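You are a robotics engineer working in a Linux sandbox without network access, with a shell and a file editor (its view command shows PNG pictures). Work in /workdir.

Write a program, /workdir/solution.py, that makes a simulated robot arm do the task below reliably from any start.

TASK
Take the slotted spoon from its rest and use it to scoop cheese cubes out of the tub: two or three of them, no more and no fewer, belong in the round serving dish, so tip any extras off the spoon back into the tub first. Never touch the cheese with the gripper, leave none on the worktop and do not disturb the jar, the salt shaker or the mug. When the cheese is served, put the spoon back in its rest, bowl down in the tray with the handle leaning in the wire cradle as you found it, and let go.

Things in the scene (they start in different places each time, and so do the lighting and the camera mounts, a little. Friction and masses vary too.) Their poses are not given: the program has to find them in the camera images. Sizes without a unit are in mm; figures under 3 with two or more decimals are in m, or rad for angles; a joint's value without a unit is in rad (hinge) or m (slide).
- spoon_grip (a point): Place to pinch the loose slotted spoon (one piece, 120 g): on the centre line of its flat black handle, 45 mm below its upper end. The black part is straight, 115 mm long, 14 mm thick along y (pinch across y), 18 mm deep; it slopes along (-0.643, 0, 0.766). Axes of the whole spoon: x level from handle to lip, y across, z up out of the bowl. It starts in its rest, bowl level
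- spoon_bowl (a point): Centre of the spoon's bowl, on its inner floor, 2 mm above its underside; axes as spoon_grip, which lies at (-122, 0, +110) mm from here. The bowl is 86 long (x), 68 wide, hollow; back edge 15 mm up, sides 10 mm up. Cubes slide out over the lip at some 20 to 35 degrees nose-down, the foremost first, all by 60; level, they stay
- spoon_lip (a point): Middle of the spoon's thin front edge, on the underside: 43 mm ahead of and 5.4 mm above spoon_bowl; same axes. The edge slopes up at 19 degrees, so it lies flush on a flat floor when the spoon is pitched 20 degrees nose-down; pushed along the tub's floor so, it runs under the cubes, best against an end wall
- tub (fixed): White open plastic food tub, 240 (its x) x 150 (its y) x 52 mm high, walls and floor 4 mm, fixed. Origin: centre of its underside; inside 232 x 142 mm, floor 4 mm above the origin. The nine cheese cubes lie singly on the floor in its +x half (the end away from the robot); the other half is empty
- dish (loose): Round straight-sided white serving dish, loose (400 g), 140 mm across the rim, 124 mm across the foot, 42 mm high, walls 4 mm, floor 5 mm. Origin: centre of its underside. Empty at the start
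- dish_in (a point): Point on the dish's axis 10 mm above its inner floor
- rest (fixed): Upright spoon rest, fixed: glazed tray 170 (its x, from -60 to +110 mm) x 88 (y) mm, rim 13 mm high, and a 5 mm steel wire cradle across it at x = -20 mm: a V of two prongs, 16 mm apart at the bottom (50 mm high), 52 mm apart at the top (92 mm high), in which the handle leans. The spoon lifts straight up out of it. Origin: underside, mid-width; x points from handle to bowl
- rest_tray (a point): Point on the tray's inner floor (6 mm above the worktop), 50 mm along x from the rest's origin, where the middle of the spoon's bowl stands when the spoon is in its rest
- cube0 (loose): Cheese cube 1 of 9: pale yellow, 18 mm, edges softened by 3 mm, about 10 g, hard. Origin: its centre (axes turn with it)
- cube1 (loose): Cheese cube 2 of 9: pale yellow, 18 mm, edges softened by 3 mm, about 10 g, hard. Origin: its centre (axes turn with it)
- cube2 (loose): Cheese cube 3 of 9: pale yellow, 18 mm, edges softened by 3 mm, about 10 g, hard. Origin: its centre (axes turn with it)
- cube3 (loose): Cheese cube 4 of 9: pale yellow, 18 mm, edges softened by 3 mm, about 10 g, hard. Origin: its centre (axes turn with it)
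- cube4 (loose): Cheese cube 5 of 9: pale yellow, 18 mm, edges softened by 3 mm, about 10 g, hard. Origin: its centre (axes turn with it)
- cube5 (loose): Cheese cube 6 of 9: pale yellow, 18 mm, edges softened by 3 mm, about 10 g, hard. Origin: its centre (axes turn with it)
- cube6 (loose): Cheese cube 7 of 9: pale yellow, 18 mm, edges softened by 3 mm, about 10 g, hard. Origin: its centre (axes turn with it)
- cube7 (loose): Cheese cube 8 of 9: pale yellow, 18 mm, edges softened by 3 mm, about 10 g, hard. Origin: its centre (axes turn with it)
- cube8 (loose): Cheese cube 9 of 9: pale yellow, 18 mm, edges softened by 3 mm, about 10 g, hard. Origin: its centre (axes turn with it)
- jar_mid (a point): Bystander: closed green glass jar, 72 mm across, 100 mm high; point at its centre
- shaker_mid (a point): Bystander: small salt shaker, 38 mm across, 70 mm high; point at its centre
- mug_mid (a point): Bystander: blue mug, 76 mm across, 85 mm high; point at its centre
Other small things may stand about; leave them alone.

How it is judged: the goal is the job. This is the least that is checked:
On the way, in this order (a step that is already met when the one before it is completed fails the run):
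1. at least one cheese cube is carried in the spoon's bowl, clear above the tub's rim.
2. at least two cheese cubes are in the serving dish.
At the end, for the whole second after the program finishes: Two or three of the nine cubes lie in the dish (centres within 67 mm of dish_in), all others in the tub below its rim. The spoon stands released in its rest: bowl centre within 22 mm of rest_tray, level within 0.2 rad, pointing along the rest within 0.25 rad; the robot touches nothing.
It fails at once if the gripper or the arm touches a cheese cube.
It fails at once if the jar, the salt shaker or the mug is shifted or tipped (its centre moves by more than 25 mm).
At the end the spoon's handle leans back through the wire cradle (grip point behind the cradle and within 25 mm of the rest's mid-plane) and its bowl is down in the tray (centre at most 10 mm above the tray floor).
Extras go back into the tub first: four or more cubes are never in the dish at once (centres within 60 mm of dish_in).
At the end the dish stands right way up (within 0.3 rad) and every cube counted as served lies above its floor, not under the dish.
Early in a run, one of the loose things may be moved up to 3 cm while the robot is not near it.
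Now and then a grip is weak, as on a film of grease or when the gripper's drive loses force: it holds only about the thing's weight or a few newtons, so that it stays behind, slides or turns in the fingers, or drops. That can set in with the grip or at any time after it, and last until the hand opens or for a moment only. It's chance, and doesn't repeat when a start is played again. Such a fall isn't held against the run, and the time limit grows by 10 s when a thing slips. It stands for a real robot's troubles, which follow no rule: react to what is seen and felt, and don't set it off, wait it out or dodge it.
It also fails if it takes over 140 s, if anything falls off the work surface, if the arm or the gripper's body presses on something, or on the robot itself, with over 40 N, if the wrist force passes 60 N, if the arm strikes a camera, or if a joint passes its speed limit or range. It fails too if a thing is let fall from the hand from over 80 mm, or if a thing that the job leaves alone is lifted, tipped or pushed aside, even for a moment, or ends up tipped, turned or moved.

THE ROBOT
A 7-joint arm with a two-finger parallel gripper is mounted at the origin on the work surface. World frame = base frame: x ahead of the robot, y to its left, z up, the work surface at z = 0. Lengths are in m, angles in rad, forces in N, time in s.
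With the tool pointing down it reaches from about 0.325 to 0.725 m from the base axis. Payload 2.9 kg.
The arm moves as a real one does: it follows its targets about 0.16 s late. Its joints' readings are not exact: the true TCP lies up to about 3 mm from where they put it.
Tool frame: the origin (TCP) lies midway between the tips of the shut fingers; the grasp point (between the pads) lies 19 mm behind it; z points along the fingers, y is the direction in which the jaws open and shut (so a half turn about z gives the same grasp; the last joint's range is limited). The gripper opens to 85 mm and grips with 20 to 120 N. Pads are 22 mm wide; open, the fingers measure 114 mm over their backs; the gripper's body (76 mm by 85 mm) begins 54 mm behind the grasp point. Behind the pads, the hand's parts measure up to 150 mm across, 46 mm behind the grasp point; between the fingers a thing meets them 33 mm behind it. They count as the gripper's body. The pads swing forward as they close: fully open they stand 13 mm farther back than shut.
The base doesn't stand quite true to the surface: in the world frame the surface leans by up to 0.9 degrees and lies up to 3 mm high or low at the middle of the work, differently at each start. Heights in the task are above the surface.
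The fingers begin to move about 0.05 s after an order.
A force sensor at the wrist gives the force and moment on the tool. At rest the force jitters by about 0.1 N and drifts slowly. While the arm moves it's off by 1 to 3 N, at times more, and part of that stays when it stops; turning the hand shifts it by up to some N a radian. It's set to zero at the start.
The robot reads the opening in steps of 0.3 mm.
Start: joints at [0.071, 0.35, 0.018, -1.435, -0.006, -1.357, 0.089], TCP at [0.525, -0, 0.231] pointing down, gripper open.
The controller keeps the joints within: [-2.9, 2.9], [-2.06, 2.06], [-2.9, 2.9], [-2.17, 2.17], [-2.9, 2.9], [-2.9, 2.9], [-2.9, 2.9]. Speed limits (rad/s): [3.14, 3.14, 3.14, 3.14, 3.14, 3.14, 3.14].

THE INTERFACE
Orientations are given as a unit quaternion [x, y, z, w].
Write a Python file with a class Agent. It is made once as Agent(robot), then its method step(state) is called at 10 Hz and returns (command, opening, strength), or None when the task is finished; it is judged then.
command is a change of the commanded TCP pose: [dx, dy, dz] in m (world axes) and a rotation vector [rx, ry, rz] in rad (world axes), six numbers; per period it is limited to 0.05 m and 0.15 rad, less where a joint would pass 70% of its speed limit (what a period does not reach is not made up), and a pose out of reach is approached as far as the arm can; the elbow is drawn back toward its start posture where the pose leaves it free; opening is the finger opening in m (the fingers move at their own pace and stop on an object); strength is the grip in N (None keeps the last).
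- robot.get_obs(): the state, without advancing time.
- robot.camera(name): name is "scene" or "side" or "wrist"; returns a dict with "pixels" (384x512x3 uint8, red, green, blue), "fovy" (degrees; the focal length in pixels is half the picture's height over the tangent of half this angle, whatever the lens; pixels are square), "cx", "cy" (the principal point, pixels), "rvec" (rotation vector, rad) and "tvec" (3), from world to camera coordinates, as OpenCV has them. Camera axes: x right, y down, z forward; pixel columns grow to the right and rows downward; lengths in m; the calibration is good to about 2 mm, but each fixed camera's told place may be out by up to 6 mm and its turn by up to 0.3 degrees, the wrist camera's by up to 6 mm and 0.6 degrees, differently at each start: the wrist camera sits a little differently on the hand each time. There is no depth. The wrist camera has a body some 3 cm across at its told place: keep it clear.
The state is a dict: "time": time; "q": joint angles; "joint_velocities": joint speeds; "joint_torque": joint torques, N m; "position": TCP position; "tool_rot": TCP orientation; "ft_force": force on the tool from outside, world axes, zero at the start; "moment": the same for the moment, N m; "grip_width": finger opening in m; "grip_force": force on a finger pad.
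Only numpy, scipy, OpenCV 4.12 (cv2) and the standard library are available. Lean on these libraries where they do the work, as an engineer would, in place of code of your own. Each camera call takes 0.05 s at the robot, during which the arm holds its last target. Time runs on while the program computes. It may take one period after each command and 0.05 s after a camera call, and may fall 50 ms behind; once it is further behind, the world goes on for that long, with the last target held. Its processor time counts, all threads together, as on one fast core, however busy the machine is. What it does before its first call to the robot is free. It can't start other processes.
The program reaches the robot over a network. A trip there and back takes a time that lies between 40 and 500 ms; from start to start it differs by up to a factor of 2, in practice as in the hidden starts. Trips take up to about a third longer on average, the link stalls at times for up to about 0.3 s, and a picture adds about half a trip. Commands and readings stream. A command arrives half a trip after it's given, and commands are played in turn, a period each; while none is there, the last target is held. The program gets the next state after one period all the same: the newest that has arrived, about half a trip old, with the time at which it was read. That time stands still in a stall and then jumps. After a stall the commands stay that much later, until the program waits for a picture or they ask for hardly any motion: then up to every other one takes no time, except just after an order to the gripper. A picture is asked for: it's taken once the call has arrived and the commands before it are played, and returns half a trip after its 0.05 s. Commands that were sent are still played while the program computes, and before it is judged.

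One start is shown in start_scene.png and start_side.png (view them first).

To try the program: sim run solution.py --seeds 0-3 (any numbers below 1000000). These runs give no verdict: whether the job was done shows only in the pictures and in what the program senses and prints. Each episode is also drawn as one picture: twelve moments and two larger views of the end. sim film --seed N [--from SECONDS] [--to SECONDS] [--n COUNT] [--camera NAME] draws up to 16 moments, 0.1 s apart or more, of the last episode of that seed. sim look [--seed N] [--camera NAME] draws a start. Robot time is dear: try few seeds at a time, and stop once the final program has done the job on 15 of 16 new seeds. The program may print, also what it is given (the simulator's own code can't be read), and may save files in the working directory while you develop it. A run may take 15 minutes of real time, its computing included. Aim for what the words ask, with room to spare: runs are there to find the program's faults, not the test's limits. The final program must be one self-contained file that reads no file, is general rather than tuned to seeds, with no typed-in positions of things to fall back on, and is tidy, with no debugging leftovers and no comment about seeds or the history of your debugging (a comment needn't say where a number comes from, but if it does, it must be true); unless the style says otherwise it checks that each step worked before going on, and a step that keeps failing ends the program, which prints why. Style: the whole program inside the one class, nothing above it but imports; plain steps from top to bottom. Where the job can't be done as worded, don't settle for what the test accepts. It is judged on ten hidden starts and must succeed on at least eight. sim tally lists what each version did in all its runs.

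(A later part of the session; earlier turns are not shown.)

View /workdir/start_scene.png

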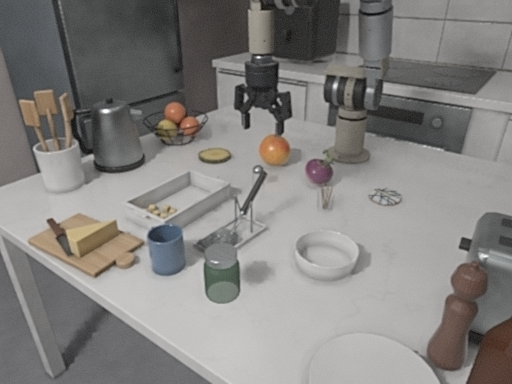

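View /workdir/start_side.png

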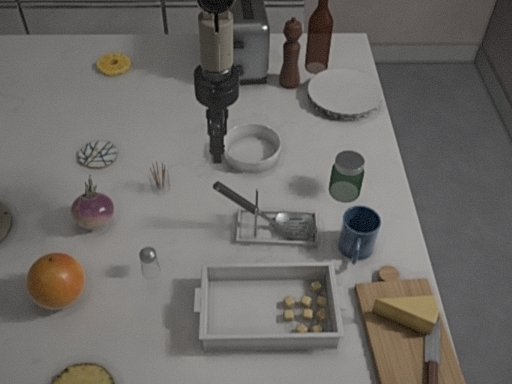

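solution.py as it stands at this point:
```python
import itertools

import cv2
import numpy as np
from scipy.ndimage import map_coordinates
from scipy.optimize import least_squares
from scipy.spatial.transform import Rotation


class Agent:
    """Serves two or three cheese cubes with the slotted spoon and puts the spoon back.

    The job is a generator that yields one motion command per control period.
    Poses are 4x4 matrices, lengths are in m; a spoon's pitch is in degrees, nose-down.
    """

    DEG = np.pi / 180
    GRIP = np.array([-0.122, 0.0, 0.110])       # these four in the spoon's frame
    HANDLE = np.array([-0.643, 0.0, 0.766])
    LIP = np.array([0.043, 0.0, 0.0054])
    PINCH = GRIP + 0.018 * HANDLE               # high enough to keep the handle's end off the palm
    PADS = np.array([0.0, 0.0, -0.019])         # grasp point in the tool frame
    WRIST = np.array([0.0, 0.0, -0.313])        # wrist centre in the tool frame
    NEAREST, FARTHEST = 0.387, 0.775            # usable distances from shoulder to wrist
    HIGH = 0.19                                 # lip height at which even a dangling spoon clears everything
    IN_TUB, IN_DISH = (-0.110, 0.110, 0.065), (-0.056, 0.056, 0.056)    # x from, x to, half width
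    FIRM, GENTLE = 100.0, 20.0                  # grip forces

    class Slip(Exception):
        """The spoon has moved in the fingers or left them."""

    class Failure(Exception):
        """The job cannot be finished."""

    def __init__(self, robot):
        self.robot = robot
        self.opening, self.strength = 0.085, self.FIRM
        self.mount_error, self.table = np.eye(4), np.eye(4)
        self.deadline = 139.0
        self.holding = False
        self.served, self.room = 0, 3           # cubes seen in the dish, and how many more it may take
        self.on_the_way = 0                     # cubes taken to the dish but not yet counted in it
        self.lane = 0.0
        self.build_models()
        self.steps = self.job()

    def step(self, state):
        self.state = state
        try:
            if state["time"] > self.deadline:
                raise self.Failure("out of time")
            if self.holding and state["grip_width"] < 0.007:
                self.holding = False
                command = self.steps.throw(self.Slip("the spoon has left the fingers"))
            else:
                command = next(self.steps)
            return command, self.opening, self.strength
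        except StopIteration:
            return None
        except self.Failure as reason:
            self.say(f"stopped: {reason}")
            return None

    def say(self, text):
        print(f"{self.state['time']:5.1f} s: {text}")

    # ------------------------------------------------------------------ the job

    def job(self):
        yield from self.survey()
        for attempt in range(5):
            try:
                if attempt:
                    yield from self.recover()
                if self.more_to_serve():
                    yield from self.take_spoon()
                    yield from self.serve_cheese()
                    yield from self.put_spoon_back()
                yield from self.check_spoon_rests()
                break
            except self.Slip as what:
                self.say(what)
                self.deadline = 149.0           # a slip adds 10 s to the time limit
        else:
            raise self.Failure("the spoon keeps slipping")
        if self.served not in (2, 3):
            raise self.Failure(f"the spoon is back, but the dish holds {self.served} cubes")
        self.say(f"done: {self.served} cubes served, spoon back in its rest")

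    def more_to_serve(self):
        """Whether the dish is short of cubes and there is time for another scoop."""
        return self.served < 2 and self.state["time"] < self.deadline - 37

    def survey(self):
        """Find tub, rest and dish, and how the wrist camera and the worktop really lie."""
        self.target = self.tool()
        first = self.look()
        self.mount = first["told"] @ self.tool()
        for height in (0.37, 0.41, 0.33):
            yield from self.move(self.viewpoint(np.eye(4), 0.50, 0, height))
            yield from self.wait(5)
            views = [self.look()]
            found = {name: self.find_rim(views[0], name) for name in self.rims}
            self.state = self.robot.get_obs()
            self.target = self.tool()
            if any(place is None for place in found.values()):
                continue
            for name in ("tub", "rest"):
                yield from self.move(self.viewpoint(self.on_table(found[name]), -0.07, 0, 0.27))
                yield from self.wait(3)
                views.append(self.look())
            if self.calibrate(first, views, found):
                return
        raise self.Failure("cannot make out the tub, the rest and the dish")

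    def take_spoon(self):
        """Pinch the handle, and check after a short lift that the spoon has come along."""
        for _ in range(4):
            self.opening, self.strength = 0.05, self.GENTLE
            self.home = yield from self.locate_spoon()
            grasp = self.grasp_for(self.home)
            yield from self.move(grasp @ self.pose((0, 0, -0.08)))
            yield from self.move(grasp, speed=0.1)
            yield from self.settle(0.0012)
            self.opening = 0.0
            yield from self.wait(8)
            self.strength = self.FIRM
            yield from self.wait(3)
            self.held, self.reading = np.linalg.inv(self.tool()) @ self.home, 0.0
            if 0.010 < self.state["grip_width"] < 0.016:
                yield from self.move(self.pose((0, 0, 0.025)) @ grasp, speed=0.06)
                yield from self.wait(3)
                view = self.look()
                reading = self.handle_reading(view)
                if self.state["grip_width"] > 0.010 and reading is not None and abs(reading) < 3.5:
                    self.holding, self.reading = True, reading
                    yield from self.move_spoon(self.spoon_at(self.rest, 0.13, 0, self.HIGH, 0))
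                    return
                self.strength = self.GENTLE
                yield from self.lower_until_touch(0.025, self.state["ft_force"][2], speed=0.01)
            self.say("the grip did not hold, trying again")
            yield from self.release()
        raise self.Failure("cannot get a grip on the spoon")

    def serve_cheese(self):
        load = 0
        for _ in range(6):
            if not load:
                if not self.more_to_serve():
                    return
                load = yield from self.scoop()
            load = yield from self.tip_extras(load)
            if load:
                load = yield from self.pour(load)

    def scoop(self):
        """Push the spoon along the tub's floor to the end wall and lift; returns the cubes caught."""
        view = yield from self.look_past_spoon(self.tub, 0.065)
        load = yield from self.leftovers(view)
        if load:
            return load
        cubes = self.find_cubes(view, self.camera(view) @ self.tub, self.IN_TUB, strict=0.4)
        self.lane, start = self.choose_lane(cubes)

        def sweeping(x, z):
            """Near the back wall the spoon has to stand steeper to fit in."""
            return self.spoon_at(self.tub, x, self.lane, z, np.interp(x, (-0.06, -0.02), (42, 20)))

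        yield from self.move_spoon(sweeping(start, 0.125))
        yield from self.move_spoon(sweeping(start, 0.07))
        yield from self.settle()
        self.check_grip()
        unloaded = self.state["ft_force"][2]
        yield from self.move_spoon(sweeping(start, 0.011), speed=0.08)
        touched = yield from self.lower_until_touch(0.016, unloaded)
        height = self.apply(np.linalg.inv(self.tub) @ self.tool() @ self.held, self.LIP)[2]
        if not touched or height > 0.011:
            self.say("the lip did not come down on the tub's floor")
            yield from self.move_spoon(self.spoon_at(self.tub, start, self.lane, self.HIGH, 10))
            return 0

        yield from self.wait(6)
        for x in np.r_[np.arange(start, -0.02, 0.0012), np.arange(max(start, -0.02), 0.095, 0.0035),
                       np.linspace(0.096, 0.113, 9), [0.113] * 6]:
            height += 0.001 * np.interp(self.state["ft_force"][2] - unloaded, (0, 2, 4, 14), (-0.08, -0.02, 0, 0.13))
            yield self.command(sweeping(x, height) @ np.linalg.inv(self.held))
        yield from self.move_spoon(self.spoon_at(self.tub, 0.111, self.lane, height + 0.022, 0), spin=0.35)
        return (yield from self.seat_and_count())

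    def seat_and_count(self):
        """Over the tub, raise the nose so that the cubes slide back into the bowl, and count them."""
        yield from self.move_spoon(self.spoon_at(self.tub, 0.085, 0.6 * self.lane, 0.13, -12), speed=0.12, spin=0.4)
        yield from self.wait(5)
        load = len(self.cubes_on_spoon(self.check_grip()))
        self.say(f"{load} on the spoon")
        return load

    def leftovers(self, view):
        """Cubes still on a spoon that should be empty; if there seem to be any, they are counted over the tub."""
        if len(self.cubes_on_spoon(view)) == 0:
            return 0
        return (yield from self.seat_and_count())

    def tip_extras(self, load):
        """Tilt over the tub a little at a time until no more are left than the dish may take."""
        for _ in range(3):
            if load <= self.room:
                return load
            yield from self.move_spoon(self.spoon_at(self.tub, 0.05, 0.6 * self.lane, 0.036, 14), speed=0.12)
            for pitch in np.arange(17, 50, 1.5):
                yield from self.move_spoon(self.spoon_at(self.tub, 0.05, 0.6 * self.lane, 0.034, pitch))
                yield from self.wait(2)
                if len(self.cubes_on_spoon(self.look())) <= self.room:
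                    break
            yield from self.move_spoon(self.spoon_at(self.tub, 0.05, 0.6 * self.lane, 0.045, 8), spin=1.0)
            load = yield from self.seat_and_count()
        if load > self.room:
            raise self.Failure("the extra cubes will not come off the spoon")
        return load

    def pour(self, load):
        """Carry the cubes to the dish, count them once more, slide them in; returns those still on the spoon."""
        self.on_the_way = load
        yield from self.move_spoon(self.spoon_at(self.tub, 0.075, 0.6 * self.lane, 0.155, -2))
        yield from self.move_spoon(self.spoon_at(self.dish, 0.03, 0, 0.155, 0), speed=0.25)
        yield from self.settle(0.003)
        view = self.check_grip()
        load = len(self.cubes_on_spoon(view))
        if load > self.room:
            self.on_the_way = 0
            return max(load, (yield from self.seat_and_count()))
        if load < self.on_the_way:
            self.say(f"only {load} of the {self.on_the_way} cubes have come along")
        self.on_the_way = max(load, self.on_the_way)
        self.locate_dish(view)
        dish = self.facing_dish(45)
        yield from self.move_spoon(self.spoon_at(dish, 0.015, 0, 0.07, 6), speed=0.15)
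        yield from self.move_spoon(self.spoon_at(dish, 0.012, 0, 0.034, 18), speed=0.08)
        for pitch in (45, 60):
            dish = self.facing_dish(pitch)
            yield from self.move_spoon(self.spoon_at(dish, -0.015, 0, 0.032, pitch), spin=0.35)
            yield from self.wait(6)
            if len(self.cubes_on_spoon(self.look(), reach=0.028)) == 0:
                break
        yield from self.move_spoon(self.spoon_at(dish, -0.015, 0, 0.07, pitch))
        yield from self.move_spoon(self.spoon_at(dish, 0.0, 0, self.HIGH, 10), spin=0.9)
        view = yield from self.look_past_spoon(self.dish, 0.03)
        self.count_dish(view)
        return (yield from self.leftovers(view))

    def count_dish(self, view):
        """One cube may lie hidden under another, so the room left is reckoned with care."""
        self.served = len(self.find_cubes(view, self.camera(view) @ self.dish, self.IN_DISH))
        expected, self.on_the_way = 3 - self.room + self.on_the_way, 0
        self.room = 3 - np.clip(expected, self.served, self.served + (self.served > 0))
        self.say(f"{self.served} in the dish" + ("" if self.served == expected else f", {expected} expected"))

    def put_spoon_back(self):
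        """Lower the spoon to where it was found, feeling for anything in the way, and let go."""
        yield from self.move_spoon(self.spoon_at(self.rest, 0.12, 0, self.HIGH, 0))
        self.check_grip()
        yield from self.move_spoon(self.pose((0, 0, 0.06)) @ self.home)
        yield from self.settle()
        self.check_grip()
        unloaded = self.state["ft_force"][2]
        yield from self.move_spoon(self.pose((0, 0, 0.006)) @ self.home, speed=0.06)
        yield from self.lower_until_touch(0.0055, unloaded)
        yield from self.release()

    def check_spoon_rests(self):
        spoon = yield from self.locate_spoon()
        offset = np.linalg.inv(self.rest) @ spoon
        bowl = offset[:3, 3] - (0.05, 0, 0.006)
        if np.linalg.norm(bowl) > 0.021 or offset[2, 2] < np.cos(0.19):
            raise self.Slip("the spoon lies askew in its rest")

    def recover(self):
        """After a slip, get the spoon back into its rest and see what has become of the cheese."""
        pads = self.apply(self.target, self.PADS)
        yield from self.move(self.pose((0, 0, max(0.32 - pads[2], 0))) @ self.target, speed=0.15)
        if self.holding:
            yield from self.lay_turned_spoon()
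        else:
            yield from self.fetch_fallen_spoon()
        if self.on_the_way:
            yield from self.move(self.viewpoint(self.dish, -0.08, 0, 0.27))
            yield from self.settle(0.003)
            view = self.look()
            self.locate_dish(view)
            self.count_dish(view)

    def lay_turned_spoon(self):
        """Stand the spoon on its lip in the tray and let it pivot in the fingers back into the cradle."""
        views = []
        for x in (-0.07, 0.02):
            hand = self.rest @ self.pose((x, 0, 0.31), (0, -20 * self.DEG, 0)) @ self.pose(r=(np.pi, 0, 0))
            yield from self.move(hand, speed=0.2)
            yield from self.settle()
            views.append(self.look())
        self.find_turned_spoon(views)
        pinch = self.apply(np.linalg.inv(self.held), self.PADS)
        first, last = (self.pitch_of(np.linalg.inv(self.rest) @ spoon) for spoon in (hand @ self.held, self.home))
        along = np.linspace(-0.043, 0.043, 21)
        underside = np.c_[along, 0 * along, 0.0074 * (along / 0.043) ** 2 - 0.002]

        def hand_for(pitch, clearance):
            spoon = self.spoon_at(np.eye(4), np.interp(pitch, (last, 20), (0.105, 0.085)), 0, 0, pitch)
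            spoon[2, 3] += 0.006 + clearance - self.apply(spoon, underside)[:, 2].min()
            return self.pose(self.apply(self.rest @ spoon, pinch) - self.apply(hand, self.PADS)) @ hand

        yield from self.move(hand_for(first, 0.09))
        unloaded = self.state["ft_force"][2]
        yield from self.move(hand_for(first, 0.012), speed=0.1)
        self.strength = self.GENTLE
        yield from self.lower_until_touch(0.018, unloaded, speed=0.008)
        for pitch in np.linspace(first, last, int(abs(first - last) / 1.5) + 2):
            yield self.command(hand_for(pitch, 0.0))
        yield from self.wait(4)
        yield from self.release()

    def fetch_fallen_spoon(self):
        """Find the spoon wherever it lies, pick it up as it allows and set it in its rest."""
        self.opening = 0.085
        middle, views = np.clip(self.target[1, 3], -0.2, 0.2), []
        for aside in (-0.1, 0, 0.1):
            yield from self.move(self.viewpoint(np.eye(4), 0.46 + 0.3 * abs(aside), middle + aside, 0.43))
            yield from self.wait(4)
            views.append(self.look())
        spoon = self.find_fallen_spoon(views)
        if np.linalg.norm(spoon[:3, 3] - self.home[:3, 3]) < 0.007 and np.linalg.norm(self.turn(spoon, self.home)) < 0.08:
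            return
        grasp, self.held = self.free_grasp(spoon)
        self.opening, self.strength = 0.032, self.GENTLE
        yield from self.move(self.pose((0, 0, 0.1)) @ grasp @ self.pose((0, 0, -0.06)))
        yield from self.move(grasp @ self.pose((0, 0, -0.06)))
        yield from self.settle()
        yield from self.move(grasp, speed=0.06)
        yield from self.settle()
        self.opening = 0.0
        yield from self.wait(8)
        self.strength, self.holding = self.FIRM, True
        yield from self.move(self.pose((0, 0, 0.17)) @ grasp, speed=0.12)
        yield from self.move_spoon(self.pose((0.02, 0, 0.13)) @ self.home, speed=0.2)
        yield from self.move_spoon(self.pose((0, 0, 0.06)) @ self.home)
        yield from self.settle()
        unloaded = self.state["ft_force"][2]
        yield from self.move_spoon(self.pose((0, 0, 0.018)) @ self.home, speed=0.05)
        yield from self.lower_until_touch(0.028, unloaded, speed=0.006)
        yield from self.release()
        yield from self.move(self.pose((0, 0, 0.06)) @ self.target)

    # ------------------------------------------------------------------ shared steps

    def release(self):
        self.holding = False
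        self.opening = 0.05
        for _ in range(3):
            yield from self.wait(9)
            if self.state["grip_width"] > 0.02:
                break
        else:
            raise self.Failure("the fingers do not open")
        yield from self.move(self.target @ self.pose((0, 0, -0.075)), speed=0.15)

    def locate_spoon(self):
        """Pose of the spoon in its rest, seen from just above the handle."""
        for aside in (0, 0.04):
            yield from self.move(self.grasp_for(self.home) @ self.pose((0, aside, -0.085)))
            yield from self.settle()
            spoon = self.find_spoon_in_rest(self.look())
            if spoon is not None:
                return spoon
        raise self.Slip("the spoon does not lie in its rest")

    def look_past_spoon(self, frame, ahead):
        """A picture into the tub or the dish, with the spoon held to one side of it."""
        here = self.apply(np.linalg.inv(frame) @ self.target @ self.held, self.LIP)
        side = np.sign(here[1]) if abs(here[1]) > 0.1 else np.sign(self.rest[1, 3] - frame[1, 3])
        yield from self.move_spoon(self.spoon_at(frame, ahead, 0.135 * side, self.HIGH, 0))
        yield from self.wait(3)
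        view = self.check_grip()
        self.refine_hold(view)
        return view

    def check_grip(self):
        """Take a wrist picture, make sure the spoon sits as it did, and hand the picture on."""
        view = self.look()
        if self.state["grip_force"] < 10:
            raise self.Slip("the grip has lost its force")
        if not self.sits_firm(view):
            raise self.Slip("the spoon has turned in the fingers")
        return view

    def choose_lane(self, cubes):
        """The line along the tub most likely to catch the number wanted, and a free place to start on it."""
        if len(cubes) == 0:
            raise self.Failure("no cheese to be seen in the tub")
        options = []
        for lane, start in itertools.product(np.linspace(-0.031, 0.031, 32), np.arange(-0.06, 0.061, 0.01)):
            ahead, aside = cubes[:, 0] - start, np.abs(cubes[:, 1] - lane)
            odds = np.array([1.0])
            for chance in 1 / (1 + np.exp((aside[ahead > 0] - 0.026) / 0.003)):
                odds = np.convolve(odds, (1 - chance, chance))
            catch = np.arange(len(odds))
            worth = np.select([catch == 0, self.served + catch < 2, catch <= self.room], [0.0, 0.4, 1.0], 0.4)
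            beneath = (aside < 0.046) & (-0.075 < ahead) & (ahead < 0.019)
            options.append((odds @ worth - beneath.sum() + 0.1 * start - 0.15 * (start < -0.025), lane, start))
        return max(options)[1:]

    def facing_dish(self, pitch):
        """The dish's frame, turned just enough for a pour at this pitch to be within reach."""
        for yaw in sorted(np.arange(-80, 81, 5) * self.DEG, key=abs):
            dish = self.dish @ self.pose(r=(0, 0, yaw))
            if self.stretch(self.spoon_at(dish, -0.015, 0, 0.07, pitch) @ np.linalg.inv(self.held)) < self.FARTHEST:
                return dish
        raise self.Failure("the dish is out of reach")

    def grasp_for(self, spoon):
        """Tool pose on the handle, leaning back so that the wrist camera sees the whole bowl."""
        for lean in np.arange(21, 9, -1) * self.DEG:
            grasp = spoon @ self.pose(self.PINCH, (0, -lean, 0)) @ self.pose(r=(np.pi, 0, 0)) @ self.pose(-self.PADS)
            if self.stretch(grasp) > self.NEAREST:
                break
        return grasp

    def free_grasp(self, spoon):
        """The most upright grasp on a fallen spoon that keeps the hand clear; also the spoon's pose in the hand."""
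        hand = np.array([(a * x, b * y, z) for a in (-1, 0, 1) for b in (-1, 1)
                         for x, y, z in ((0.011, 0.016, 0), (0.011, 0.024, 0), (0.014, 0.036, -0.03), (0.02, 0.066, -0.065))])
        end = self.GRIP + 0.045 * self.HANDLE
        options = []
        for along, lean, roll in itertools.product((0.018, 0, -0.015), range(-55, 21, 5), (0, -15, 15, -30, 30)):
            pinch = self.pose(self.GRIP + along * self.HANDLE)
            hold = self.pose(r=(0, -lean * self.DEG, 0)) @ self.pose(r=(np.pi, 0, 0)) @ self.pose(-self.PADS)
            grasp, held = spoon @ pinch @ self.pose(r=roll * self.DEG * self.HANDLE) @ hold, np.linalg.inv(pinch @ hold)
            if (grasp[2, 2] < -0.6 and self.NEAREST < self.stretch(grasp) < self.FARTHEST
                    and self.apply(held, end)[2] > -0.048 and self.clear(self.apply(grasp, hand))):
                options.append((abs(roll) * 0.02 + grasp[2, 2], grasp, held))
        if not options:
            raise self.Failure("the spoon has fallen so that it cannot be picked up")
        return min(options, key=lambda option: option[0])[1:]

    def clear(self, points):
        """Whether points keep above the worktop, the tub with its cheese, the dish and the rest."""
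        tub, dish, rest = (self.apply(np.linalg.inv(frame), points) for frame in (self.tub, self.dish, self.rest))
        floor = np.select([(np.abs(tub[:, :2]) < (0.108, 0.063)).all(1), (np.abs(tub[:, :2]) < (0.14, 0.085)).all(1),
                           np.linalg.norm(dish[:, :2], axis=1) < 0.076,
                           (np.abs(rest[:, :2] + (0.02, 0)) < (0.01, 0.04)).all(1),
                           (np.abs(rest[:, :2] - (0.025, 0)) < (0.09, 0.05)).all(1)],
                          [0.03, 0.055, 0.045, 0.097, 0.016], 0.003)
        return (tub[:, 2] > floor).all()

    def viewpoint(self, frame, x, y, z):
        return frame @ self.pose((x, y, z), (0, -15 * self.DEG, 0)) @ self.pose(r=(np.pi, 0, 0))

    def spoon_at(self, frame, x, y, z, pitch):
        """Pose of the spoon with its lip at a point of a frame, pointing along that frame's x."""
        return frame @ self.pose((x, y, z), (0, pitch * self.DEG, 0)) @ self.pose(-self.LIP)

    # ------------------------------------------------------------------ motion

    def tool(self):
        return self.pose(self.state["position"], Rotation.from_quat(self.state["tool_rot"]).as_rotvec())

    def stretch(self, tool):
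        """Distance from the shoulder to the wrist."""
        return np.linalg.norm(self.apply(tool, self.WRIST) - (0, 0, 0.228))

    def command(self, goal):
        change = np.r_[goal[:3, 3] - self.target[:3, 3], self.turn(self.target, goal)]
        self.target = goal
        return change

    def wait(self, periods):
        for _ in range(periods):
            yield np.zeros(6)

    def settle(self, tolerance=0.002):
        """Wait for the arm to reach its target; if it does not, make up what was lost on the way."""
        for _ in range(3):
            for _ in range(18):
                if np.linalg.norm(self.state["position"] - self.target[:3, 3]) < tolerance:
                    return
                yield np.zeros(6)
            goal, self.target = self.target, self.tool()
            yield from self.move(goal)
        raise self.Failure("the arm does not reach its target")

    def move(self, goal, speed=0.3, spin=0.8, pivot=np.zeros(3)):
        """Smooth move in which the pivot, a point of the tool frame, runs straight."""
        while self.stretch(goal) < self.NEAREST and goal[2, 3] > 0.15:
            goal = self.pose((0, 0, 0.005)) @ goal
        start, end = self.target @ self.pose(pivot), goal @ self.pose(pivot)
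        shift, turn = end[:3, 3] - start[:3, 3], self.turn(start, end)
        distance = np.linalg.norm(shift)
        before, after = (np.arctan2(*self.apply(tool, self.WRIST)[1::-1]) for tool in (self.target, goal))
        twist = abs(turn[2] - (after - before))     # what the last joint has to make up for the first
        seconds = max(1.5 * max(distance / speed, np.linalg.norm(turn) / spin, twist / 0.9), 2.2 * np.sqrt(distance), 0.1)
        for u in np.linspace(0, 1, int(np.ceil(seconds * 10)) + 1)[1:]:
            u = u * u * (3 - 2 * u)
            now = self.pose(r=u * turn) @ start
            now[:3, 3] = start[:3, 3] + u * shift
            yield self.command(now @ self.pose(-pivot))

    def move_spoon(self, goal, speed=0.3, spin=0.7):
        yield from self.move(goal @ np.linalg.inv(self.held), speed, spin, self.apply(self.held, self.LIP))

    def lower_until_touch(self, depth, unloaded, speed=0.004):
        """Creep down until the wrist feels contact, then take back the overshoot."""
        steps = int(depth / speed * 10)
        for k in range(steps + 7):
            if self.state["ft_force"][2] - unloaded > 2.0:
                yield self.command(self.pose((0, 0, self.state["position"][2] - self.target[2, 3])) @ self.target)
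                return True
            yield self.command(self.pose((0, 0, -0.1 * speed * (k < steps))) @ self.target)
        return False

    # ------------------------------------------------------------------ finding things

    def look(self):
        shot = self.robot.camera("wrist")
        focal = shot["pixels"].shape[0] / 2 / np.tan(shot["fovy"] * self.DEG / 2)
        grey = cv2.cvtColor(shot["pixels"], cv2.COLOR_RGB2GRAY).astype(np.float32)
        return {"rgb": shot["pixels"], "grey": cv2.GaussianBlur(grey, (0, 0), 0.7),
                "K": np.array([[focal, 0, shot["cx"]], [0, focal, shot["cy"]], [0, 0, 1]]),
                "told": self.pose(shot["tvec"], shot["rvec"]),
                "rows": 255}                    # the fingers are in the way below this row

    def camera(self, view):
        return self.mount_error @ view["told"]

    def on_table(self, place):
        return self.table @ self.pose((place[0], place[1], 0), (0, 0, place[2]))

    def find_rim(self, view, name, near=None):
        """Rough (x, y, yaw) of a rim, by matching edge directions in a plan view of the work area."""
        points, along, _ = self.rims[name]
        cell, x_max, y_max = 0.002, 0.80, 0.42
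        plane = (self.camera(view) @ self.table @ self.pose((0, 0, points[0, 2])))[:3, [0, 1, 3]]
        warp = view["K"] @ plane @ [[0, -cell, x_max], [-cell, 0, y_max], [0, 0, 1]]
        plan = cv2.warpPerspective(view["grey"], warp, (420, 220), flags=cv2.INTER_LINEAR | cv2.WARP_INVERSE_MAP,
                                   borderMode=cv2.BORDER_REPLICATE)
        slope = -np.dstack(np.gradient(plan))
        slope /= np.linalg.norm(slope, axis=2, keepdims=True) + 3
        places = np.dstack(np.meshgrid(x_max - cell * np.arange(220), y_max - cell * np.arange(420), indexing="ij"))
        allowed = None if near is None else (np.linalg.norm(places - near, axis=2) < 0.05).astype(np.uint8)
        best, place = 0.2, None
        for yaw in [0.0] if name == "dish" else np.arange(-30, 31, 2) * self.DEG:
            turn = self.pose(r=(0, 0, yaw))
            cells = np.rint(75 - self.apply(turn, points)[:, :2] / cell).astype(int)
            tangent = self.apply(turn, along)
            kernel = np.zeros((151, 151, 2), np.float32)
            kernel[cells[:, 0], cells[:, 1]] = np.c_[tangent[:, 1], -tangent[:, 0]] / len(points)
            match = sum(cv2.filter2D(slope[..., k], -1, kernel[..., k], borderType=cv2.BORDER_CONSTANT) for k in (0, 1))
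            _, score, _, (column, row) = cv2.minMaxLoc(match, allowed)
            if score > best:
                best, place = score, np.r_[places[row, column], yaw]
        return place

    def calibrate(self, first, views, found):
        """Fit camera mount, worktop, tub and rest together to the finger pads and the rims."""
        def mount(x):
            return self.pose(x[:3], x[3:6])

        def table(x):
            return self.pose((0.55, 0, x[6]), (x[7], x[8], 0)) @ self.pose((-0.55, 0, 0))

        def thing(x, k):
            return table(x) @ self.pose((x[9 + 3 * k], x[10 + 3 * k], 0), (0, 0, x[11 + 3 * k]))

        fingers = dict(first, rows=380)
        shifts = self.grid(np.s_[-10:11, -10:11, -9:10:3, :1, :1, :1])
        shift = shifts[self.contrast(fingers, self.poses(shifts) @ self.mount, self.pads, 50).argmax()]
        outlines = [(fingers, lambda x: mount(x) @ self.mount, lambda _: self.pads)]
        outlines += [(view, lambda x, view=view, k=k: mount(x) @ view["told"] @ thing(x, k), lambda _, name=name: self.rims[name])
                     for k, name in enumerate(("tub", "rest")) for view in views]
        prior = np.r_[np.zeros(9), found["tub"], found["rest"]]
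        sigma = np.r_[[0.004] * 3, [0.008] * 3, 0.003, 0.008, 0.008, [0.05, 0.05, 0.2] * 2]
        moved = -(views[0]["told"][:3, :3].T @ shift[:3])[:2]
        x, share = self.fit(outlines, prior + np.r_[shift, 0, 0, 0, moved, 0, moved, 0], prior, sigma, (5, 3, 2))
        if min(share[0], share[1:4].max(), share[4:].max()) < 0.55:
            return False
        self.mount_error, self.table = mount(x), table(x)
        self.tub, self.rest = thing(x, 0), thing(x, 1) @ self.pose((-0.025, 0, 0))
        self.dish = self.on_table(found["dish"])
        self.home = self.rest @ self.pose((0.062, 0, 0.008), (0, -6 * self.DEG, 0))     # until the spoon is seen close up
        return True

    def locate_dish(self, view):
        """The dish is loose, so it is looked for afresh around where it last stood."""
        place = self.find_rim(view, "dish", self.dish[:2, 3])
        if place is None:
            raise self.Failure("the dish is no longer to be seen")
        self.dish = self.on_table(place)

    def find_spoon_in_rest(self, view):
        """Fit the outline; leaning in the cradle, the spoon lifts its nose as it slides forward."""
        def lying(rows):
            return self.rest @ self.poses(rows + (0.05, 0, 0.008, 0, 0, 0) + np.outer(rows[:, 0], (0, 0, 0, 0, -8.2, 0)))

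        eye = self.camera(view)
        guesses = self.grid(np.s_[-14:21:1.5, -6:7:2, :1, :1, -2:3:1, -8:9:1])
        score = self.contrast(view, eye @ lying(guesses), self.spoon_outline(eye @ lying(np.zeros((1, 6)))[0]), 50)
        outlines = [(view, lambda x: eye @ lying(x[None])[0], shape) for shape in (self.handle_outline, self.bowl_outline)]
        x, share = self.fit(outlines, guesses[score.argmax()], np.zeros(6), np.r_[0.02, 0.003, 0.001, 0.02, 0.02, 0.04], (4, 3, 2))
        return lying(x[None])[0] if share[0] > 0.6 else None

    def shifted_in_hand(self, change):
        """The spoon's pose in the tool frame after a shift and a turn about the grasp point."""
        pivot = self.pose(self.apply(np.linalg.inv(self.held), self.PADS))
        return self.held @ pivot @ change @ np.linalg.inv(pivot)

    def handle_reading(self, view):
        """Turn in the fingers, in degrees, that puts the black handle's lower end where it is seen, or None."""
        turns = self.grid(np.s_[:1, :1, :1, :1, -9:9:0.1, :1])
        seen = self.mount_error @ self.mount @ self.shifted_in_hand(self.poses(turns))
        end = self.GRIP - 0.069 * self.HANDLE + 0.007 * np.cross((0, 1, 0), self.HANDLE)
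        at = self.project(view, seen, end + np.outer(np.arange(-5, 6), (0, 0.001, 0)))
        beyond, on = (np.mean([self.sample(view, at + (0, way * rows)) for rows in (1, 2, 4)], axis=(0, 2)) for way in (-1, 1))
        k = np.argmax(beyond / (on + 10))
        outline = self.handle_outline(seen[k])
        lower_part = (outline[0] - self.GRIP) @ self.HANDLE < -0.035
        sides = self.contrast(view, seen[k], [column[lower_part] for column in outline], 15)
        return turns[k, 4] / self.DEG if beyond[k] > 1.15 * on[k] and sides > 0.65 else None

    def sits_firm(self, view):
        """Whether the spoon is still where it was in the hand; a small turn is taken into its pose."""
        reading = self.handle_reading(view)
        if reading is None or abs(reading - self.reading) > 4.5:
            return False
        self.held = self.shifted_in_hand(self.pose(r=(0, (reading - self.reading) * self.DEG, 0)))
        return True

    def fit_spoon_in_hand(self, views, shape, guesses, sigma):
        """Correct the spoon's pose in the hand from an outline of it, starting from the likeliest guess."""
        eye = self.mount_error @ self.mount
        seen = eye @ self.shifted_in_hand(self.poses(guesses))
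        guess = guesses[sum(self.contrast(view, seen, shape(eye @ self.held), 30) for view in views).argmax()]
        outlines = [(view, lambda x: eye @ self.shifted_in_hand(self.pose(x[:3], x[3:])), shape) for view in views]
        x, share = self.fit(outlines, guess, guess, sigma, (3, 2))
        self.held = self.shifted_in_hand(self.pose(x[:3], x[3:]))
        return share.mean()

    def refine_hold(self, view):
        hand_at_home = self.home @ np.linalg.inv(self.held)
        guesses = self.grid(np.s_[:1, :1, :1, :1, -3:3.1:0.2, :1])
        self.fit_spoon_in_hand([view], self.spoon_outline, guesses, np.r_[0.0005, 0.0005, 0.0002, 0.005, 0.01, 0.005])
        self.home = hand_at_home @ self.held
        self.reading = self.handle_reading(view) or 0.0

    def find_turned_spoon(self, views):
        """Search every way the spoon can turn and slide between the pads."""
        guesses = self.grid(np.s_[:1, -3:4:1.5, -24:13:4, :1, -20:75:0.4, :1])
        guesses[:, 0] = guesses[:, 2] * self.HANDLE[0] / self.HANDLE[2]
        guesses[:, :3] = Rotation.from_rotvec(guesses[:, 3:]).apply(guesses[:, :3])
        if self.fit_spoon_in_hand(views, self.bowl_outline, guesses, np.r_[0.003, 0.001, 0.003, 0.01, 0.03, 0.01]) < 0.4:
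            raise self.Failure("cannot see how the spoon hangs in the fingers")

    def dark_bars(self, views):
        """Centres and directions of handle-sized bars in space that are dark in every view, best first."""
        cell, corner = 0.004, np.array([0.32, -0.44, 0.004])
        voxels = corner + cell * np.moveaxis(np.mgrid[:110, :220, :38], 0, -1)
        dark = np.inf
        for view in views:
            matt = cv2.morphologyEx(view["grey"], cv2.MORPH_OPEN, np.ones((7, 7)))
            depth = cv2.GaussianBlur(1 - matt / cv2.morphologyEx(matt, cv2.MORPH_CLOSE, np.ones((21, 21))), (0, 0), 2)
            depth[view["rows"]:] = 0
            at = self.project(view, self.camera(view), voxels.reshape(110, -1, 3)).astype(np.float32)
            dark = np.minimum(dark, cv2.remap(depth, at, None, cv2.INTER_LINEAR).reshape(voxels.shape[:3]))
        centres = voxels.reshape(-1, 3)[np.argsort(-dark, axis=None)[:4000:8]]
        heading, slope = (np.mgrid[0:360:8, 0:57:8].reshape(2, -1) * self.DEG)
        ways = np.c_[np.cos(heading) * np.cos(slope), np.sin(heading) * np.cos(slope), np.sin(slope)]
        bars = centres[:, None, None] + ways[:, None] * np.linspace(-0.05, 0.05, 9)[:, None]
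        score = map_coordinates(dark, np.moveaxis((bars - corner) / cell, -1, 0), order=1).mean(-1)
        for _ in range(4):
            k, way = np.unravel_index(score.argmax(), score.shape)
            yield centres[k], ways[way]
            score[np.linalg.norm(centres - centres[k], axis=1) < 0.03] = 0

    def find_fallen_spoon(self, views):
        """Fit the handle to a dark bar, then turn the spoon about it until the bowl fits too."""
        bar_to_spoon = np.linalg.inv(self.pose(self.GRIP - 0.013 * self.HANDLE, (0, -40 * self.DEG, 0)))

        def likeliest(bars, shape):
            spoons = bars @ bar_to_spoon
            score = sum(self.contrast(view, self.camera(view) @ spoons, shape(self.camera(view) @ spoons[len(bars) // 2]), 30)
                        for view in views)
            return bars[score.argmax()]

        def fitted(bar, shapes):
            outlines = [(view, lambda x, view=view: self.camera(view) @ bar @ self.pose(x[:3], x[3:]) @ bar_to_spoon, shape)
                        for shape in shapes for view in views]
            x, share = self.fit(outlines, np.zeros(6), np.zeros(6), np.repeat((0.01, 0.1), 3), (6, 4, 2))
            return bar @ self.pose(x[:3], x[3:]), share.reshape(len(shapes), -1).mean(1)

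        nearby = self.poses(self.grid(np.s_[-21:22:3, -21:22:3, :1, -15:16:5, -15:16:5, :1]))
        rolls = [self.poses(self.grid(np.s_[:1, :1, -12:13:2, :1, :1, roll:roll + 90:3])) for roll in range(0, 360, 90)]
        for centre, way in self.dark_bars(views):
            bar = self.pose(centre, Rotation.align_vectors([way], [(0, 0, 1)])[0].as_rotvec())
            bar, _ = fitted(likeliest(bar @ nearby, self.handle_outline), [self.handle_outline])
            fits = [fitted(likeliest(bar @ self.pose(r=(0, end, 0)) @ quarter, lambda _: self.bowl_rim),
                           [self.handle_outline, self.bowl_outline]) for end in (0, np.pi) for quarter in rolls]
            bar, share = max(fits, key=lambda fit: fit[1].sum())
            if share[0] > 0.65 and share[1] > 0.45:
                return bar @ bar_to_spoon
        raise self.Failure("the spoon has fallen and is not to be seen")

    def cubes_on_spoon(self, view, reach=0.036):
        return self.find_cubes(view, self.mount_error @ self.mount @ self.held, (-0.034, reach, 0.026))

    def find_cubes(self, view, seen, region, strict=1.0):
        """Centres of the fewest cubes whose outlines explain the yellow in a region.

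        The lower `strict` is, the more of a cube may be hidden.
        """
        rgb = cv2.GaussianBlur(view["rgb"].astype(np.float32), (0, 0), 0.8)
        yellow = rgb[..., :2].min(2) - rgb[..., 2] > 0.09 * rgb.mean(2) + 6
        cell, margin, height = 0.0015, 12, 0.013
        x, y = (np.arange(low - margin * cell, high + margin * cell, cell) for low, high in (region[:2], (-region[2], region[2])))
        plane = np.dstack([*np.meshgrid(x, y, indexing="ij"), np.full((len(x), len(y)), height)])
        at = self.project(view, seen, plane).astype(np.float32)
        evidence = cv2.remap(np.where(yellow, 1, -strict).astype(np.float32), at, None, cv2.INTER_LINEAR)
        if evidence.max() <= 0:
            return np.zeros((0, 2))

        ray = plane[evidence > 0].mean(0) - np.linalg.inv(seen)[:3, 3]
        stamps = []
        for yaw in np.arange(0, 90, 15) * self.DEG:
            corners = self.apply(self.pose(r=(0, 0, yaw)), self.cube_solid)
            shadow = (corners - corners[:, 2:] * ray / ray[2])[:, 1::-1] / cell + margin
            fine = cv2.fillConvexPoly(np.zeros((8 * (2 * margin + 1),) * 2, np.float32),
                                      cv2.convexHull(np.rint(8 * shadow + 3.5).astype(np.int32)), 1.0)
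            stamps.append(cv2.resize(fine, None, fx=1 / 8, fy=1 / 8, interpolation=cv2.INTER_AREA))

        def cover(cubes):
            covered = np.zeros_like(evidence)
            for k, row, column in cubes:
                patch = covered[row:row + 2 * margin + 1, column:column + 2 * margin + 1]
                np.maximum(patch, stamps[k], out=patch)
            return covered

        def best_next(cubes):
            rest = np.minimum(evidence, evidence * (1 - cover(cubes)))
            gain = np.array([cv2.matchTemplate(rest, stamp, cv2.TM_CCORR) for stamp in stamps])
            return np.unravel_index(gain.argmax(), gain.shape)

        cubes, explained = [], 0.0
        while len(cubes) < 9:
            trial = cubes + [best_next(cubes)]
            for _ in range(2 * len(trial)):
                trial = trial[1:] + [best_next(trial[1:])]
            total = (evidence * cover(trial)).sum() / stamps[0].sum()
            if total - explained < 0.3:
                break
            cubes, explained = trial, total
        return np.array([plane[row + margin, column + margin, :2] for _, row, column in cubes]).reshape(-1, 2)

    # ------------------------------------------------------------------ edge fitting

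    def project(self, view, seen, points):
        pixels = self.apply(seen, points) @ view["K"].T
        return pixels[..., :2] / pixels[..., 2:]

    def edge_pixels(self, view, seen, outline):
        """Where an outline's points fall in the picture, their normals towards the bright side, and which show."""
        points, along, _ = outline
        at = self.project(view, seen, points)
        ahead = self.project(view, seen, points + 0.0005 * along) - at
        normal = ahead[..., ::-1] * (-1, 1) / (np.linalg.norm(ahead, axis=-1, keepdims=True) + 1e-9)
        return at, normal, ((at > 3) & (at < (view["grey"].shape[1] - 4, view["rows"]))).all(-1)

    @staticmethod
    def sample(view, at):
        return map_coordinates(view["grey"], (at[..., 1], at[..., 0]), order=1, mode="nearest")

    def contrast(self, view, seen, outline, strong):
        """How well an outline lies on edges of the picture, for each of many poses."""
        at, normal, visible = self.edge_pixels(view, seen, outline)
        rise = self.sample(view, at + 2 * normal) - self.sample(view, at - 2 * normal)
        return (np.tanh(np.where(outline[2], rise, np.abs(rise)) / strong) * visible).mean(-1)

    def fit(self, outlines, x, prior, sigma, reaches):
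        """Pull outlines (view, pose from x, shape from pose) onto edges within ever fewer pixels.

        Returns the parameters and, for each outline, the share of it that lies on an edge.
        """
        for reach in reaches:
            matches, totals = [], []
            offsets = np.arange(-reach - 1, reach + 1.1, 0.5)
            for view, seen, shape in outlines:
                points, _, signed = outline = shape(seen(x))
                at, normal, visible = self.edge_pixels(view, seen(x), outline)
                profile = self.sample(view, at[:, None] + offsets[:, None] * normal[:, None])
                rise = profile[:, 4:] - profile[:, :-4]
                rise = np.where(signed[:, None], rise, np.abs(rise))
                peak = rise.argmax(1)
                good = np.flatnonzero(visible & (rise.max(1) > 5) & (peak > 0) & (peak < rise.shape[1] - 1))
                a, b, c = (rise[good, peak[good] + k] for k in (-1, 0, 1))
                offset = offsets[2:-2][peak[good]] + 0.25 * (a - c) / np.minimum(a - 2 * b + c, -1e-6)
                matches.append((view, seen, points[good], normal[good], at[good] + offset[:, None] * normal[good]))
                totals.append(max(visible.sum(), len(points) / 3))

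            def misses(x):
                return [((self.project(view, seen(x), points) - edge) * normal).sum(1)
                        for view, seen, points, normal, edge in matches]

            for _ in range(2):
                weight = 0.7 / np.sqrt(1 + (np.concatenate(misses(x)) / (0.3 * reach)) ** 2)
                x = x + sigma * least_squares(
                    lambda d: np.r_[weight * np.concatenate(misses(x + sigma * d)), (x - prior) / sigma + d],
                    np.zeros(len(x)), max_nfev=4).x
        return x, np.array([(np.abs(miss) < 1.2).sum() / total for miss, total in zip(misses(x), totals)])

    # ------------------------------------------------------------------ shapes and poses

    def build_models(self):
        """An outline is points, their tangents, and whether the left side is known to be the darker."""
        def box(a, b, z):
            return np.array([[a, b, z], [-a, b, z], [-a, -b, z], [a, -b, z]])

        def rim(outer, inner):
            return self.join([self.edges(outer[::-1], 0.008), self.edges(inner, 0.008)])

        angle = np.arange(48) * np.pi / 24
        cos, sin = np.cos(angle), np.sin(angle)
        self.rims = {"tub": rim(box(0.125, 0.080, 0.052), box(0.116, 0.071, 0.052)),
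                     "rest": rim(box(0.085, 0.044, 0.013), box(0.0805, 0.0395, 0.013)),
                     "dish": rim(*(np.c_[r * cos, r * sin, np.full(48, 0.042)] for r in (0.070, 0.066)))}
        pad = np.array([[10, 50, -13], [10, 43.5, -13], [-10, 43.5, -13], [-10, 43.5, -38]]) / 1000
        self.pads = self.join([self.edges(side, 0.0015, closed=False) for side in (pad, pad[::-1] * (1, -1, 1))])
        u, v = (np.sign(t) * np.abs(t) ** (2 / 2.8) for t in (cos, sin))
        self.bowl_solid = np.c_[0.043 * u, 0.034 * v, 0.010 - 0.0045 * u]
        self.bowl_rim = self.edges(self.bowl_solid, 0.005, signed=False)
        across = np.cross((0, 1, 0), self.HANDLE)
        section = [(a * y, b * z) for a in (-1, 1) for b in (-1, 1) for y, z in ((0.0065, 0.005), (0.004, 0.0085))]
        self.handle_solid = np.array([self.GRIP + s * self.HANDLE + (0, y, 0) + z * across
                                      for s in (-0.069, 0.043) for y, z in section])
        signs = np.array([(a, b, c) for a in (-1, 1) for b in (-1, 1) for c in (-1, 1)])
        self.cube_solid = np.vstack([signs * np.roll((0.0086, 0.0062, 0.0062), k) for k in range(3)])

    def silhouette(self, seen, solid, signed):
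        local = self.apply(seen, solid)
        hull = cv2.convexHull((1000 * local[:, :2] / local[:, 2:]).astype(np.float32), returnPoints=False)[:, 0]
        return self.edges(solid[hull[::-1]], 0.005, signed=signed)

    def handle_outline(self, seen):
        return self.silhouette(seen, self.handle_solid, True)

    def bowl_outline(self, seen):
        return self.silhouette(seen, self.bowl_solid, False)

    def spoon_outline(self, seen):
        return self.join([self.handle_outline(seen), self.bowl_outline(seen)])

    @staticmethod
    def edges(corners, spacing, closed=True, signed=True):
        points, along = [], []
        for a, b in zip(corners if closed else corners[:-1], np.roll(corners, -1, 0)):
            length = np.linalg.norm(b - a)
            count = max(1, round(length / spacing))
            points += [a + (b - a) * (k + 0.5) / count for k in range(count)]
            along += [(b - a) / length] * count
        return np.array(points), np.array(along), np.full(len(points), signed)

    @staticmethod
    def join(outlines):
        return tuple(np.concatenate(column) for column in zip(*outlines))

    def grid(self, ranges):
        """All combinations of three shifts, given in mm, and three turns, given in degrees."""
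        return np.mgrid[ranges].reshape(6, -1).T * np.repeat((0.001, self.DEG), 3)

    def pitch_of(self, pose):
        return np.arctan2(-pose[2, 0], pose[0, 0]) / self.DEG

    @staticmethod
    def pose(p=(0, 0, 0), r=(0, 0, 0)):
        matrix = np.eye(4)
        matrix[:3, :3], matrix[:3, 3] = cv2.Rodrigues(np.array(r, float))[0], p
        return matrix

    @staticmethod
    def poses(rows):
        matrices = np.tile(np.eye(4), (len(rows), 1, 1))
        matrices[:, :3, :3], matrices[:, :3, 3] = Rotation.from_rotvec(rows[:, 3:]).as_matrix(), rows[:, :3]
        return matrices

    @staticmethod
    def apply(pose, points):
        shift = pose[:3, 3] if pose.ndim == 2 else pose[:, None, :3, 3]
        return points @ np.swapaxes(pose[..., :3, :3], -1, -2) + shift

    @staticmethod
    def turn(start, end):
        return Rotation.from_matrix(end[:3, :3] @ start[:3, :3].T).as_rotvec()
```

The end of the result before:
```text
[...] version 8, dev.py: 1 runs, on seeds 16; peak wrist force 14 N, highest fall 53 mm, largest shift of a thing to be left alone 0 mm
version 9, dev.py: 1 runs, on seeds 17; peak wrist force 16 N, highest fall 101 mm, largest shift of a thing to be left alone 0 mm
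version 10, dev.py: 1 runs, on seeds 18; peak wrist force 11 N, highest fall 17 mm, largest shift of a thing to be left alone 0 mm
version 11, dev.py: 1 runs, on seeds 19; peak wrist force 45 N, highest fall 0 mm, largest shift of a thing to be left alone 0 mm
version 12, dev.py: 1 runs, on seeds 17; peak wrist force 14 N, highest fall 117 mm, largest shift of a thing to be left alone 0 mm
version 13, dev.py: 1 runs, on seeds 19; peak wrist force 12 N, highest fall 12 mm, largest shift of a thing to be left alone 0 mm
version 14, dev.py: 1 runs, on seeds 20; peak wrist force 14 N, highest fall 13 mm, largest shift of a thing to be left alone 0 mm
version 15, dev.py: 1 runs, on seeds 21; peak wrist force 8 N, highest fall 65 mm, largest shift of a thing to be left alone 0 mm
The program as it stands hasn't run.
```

```bash
cd /workdir && python3 - <<'E'
s=open('solution.py').read()
def rep(a,b):
    global s
    assert s.count(a)==1,a
    s=s.replace(a,b)
rep("""        if np.linalg.norm(spoon[:3, 3] - self.home[:3, 3]) < 0.007 and np.linalg.norm(self.turn(spoon, self.home)) < 0.08:
""","""        shift, turn = spoon[:3, 3] - self.home[:3, 3], self.turn(spoon, self.home)
        if np.linalg.norm(shift) < 0.007 and np.linalg.norm(turn) < 0.08:
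""")
rep("""        hand = np.array([(a * x, b * y, z) for a in (-1, 0, 1) for b in (-1, 1)
                         for x, y, z in ((0.011, 0.016, 0), (0.011, 0.024, 0), (0.014, 0.036, -0.03), (0.02, 0.066, -0.065))])
""","""        corners = ((0.011, 0.016, 0), (0.011, 0.024, 0), (0.014, 0.036, -0.03), (0.02, 0.066, -0.065))
        hand = np.array([(a * x, b * y, z) for a in (-1, 0, 1) for b in (-1, 1) for x, y, z in corners])
""")
rep("""        seconds = max(1.5 * max(distance / speed, np.linalg.norm(turn) / spin, twist / 0.9), 2.2 * np.sqrt(distance), 0.1)
""","""        seconds = max(1.5 * max(distance / speed, np.linalg.norm(turn) / spin, twist / 0.9),
                      2.2 * np.sqrt(distance), 0.1)
""")
rep("""        outlines += [(view, lambda x, view=view, k=k: mount(x) @ view["told"] @ thing(x, k), lambda _, name=name: self.rims[name])
""","""        outlines += [(view, lambda x, view=view, k=k: mount(x) @ view["told"] @ thing(x, k),
                      lambda _, name=name: self.rims[name])
""")
rep("""        self.home = self.rest @ self.pose((0.062, 0, 0.008), (0, -6 * self.DEG, 0))     # until the spoon is seen close up
""","""        self.home = self.rest @ self.pose((0.062, 0, 0.008), (0, -6 * self.DEG, 0))     # until seen close up
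""")
rep("""            return self.rest @ self.poses(rows + (0.05, 0, 0.008, 0, 0, 0) + np.outer(rows[:, 0], (0, 0, 0, 0, -8.2, 0)))
""","""            nose_up = np.outer(rows[:, 0], (0, 0, 0, 0, -8.2, 0))
            return self.rest @ self.poses(rows + (0.05, 0, 0.008, 0, 0, 0) + nose_up)
""")
rep("""        outlines = [(view, lambda x: eye @ lying(x[None])[0], shape) for shape in (self.handle_outline, self.bowl_outline)]
        x, share = self.fit(outlines, guesses[score.argmax()], np.zeros(6), np.r_[0.02, 0.003, 0.001, 0.02, 0.02, 0.04], (4, 3, 2))
""","""        outlines = [(view, lambda x: eye @ lying(x[None])[0], shape)
                    for shape in (self.handle_outline, self.bowl_outline)]
        sigma = np.r_[0.02, 0.003, 0.001, 0.02, 0.02, 0.04]
        x, share = self.fit(outlines, guesses[score.argmax()], np.zeros(6), sigma, (4, 3, 2))
""")
rep("""        beyond, on = (np.mean([self.sample(view, at + (0, way * rows)) for rows in (1, 2, 4)], axis=(0, 2)) for way in (-1, 1))
""","""        beyond, on = (np.mean([self.sample(view, at + (0, way * rows)) for rows in (1, 2, 4)], axis=(0, 2))
                      for way in (-1, 1))
""")
rep("""        if self.fit_spoon_in_hand(views, self.bowl_outline, guesses, np.r_[0.003, 0.001, 0.003, 0.01, 0.03, 0.01]) < 0.4:
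""","""        sigma = np.r_[0.003, 0.001, 0.003, 0.01, 0.03, 0.01]
        if self.fit_spoon_in_hand(views, self.bowl_outline, guesses, sigma) < 0.4:
""")
rep("""            score = sum(self.contrast(view, self.camera(view) @ spoons, shape(self.camera(view) @ spoons[len(bars) // 2]), 30)
                        for view in views)
""","""            seen = [self.camera(view) @ spoons for view in views]
            score = sum(self.contrast(view, s, shape(s[len(bars) // 2]), 30) for view, s in zip(views, seen))
""")
rep("""            outlines = [(view, lambda x, view=view: self.camera(view) @ bar @ self.pose(x[:3], x[3:]) @ bar_to_spoon, shape)
                        for shape in shapes for view in views]
""","""            outlines = [(view, lambda x, view=view: self.camera(view) @ bar @ self.pose(x[:3], x[3:]) @ bar_to_spoon,
                         shape) for shape in shapes for view in views]
""")
rep("""        x, y = (np.arange(low - margin * cell, high + margin * cell, cell) for low, high in (region[:2], (-region[2], region[2])))
""","""        x, y = (np.arange(low - margin * cell, high + margin * cell, cell)
                for low, high in (region[:2], (-region[2], region[2])))
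""")
open('solution.py','w').write(s)
E
awk 'length>120{print FILENAME": "FNR": "length}' solution.py; python3 -m py_compile solution.py; . ./mk.sh; mk "(0.031,None,0,0,0)"; sim run dev.py --seeds 22
```

```text
seed 22: ran (60.08 s, 1.38 s of it while the program computed)
  peaks (forces smoothed over 0.04 s; joint_speed as a share of its limit): {'wrist_N': 7.74, 'joint_speed': 0.44}
  printed:
     33.7 s: 2 on the spoon
     45.5 s: 2 in the dish
     57.5 s: done: 2 cubes served, spoon back in its rest
    saved /workdir/data/r2216712.pkl 57.55
seed 22 drawn, picture: /workdir/pics/film_30_22.png
1 run
```

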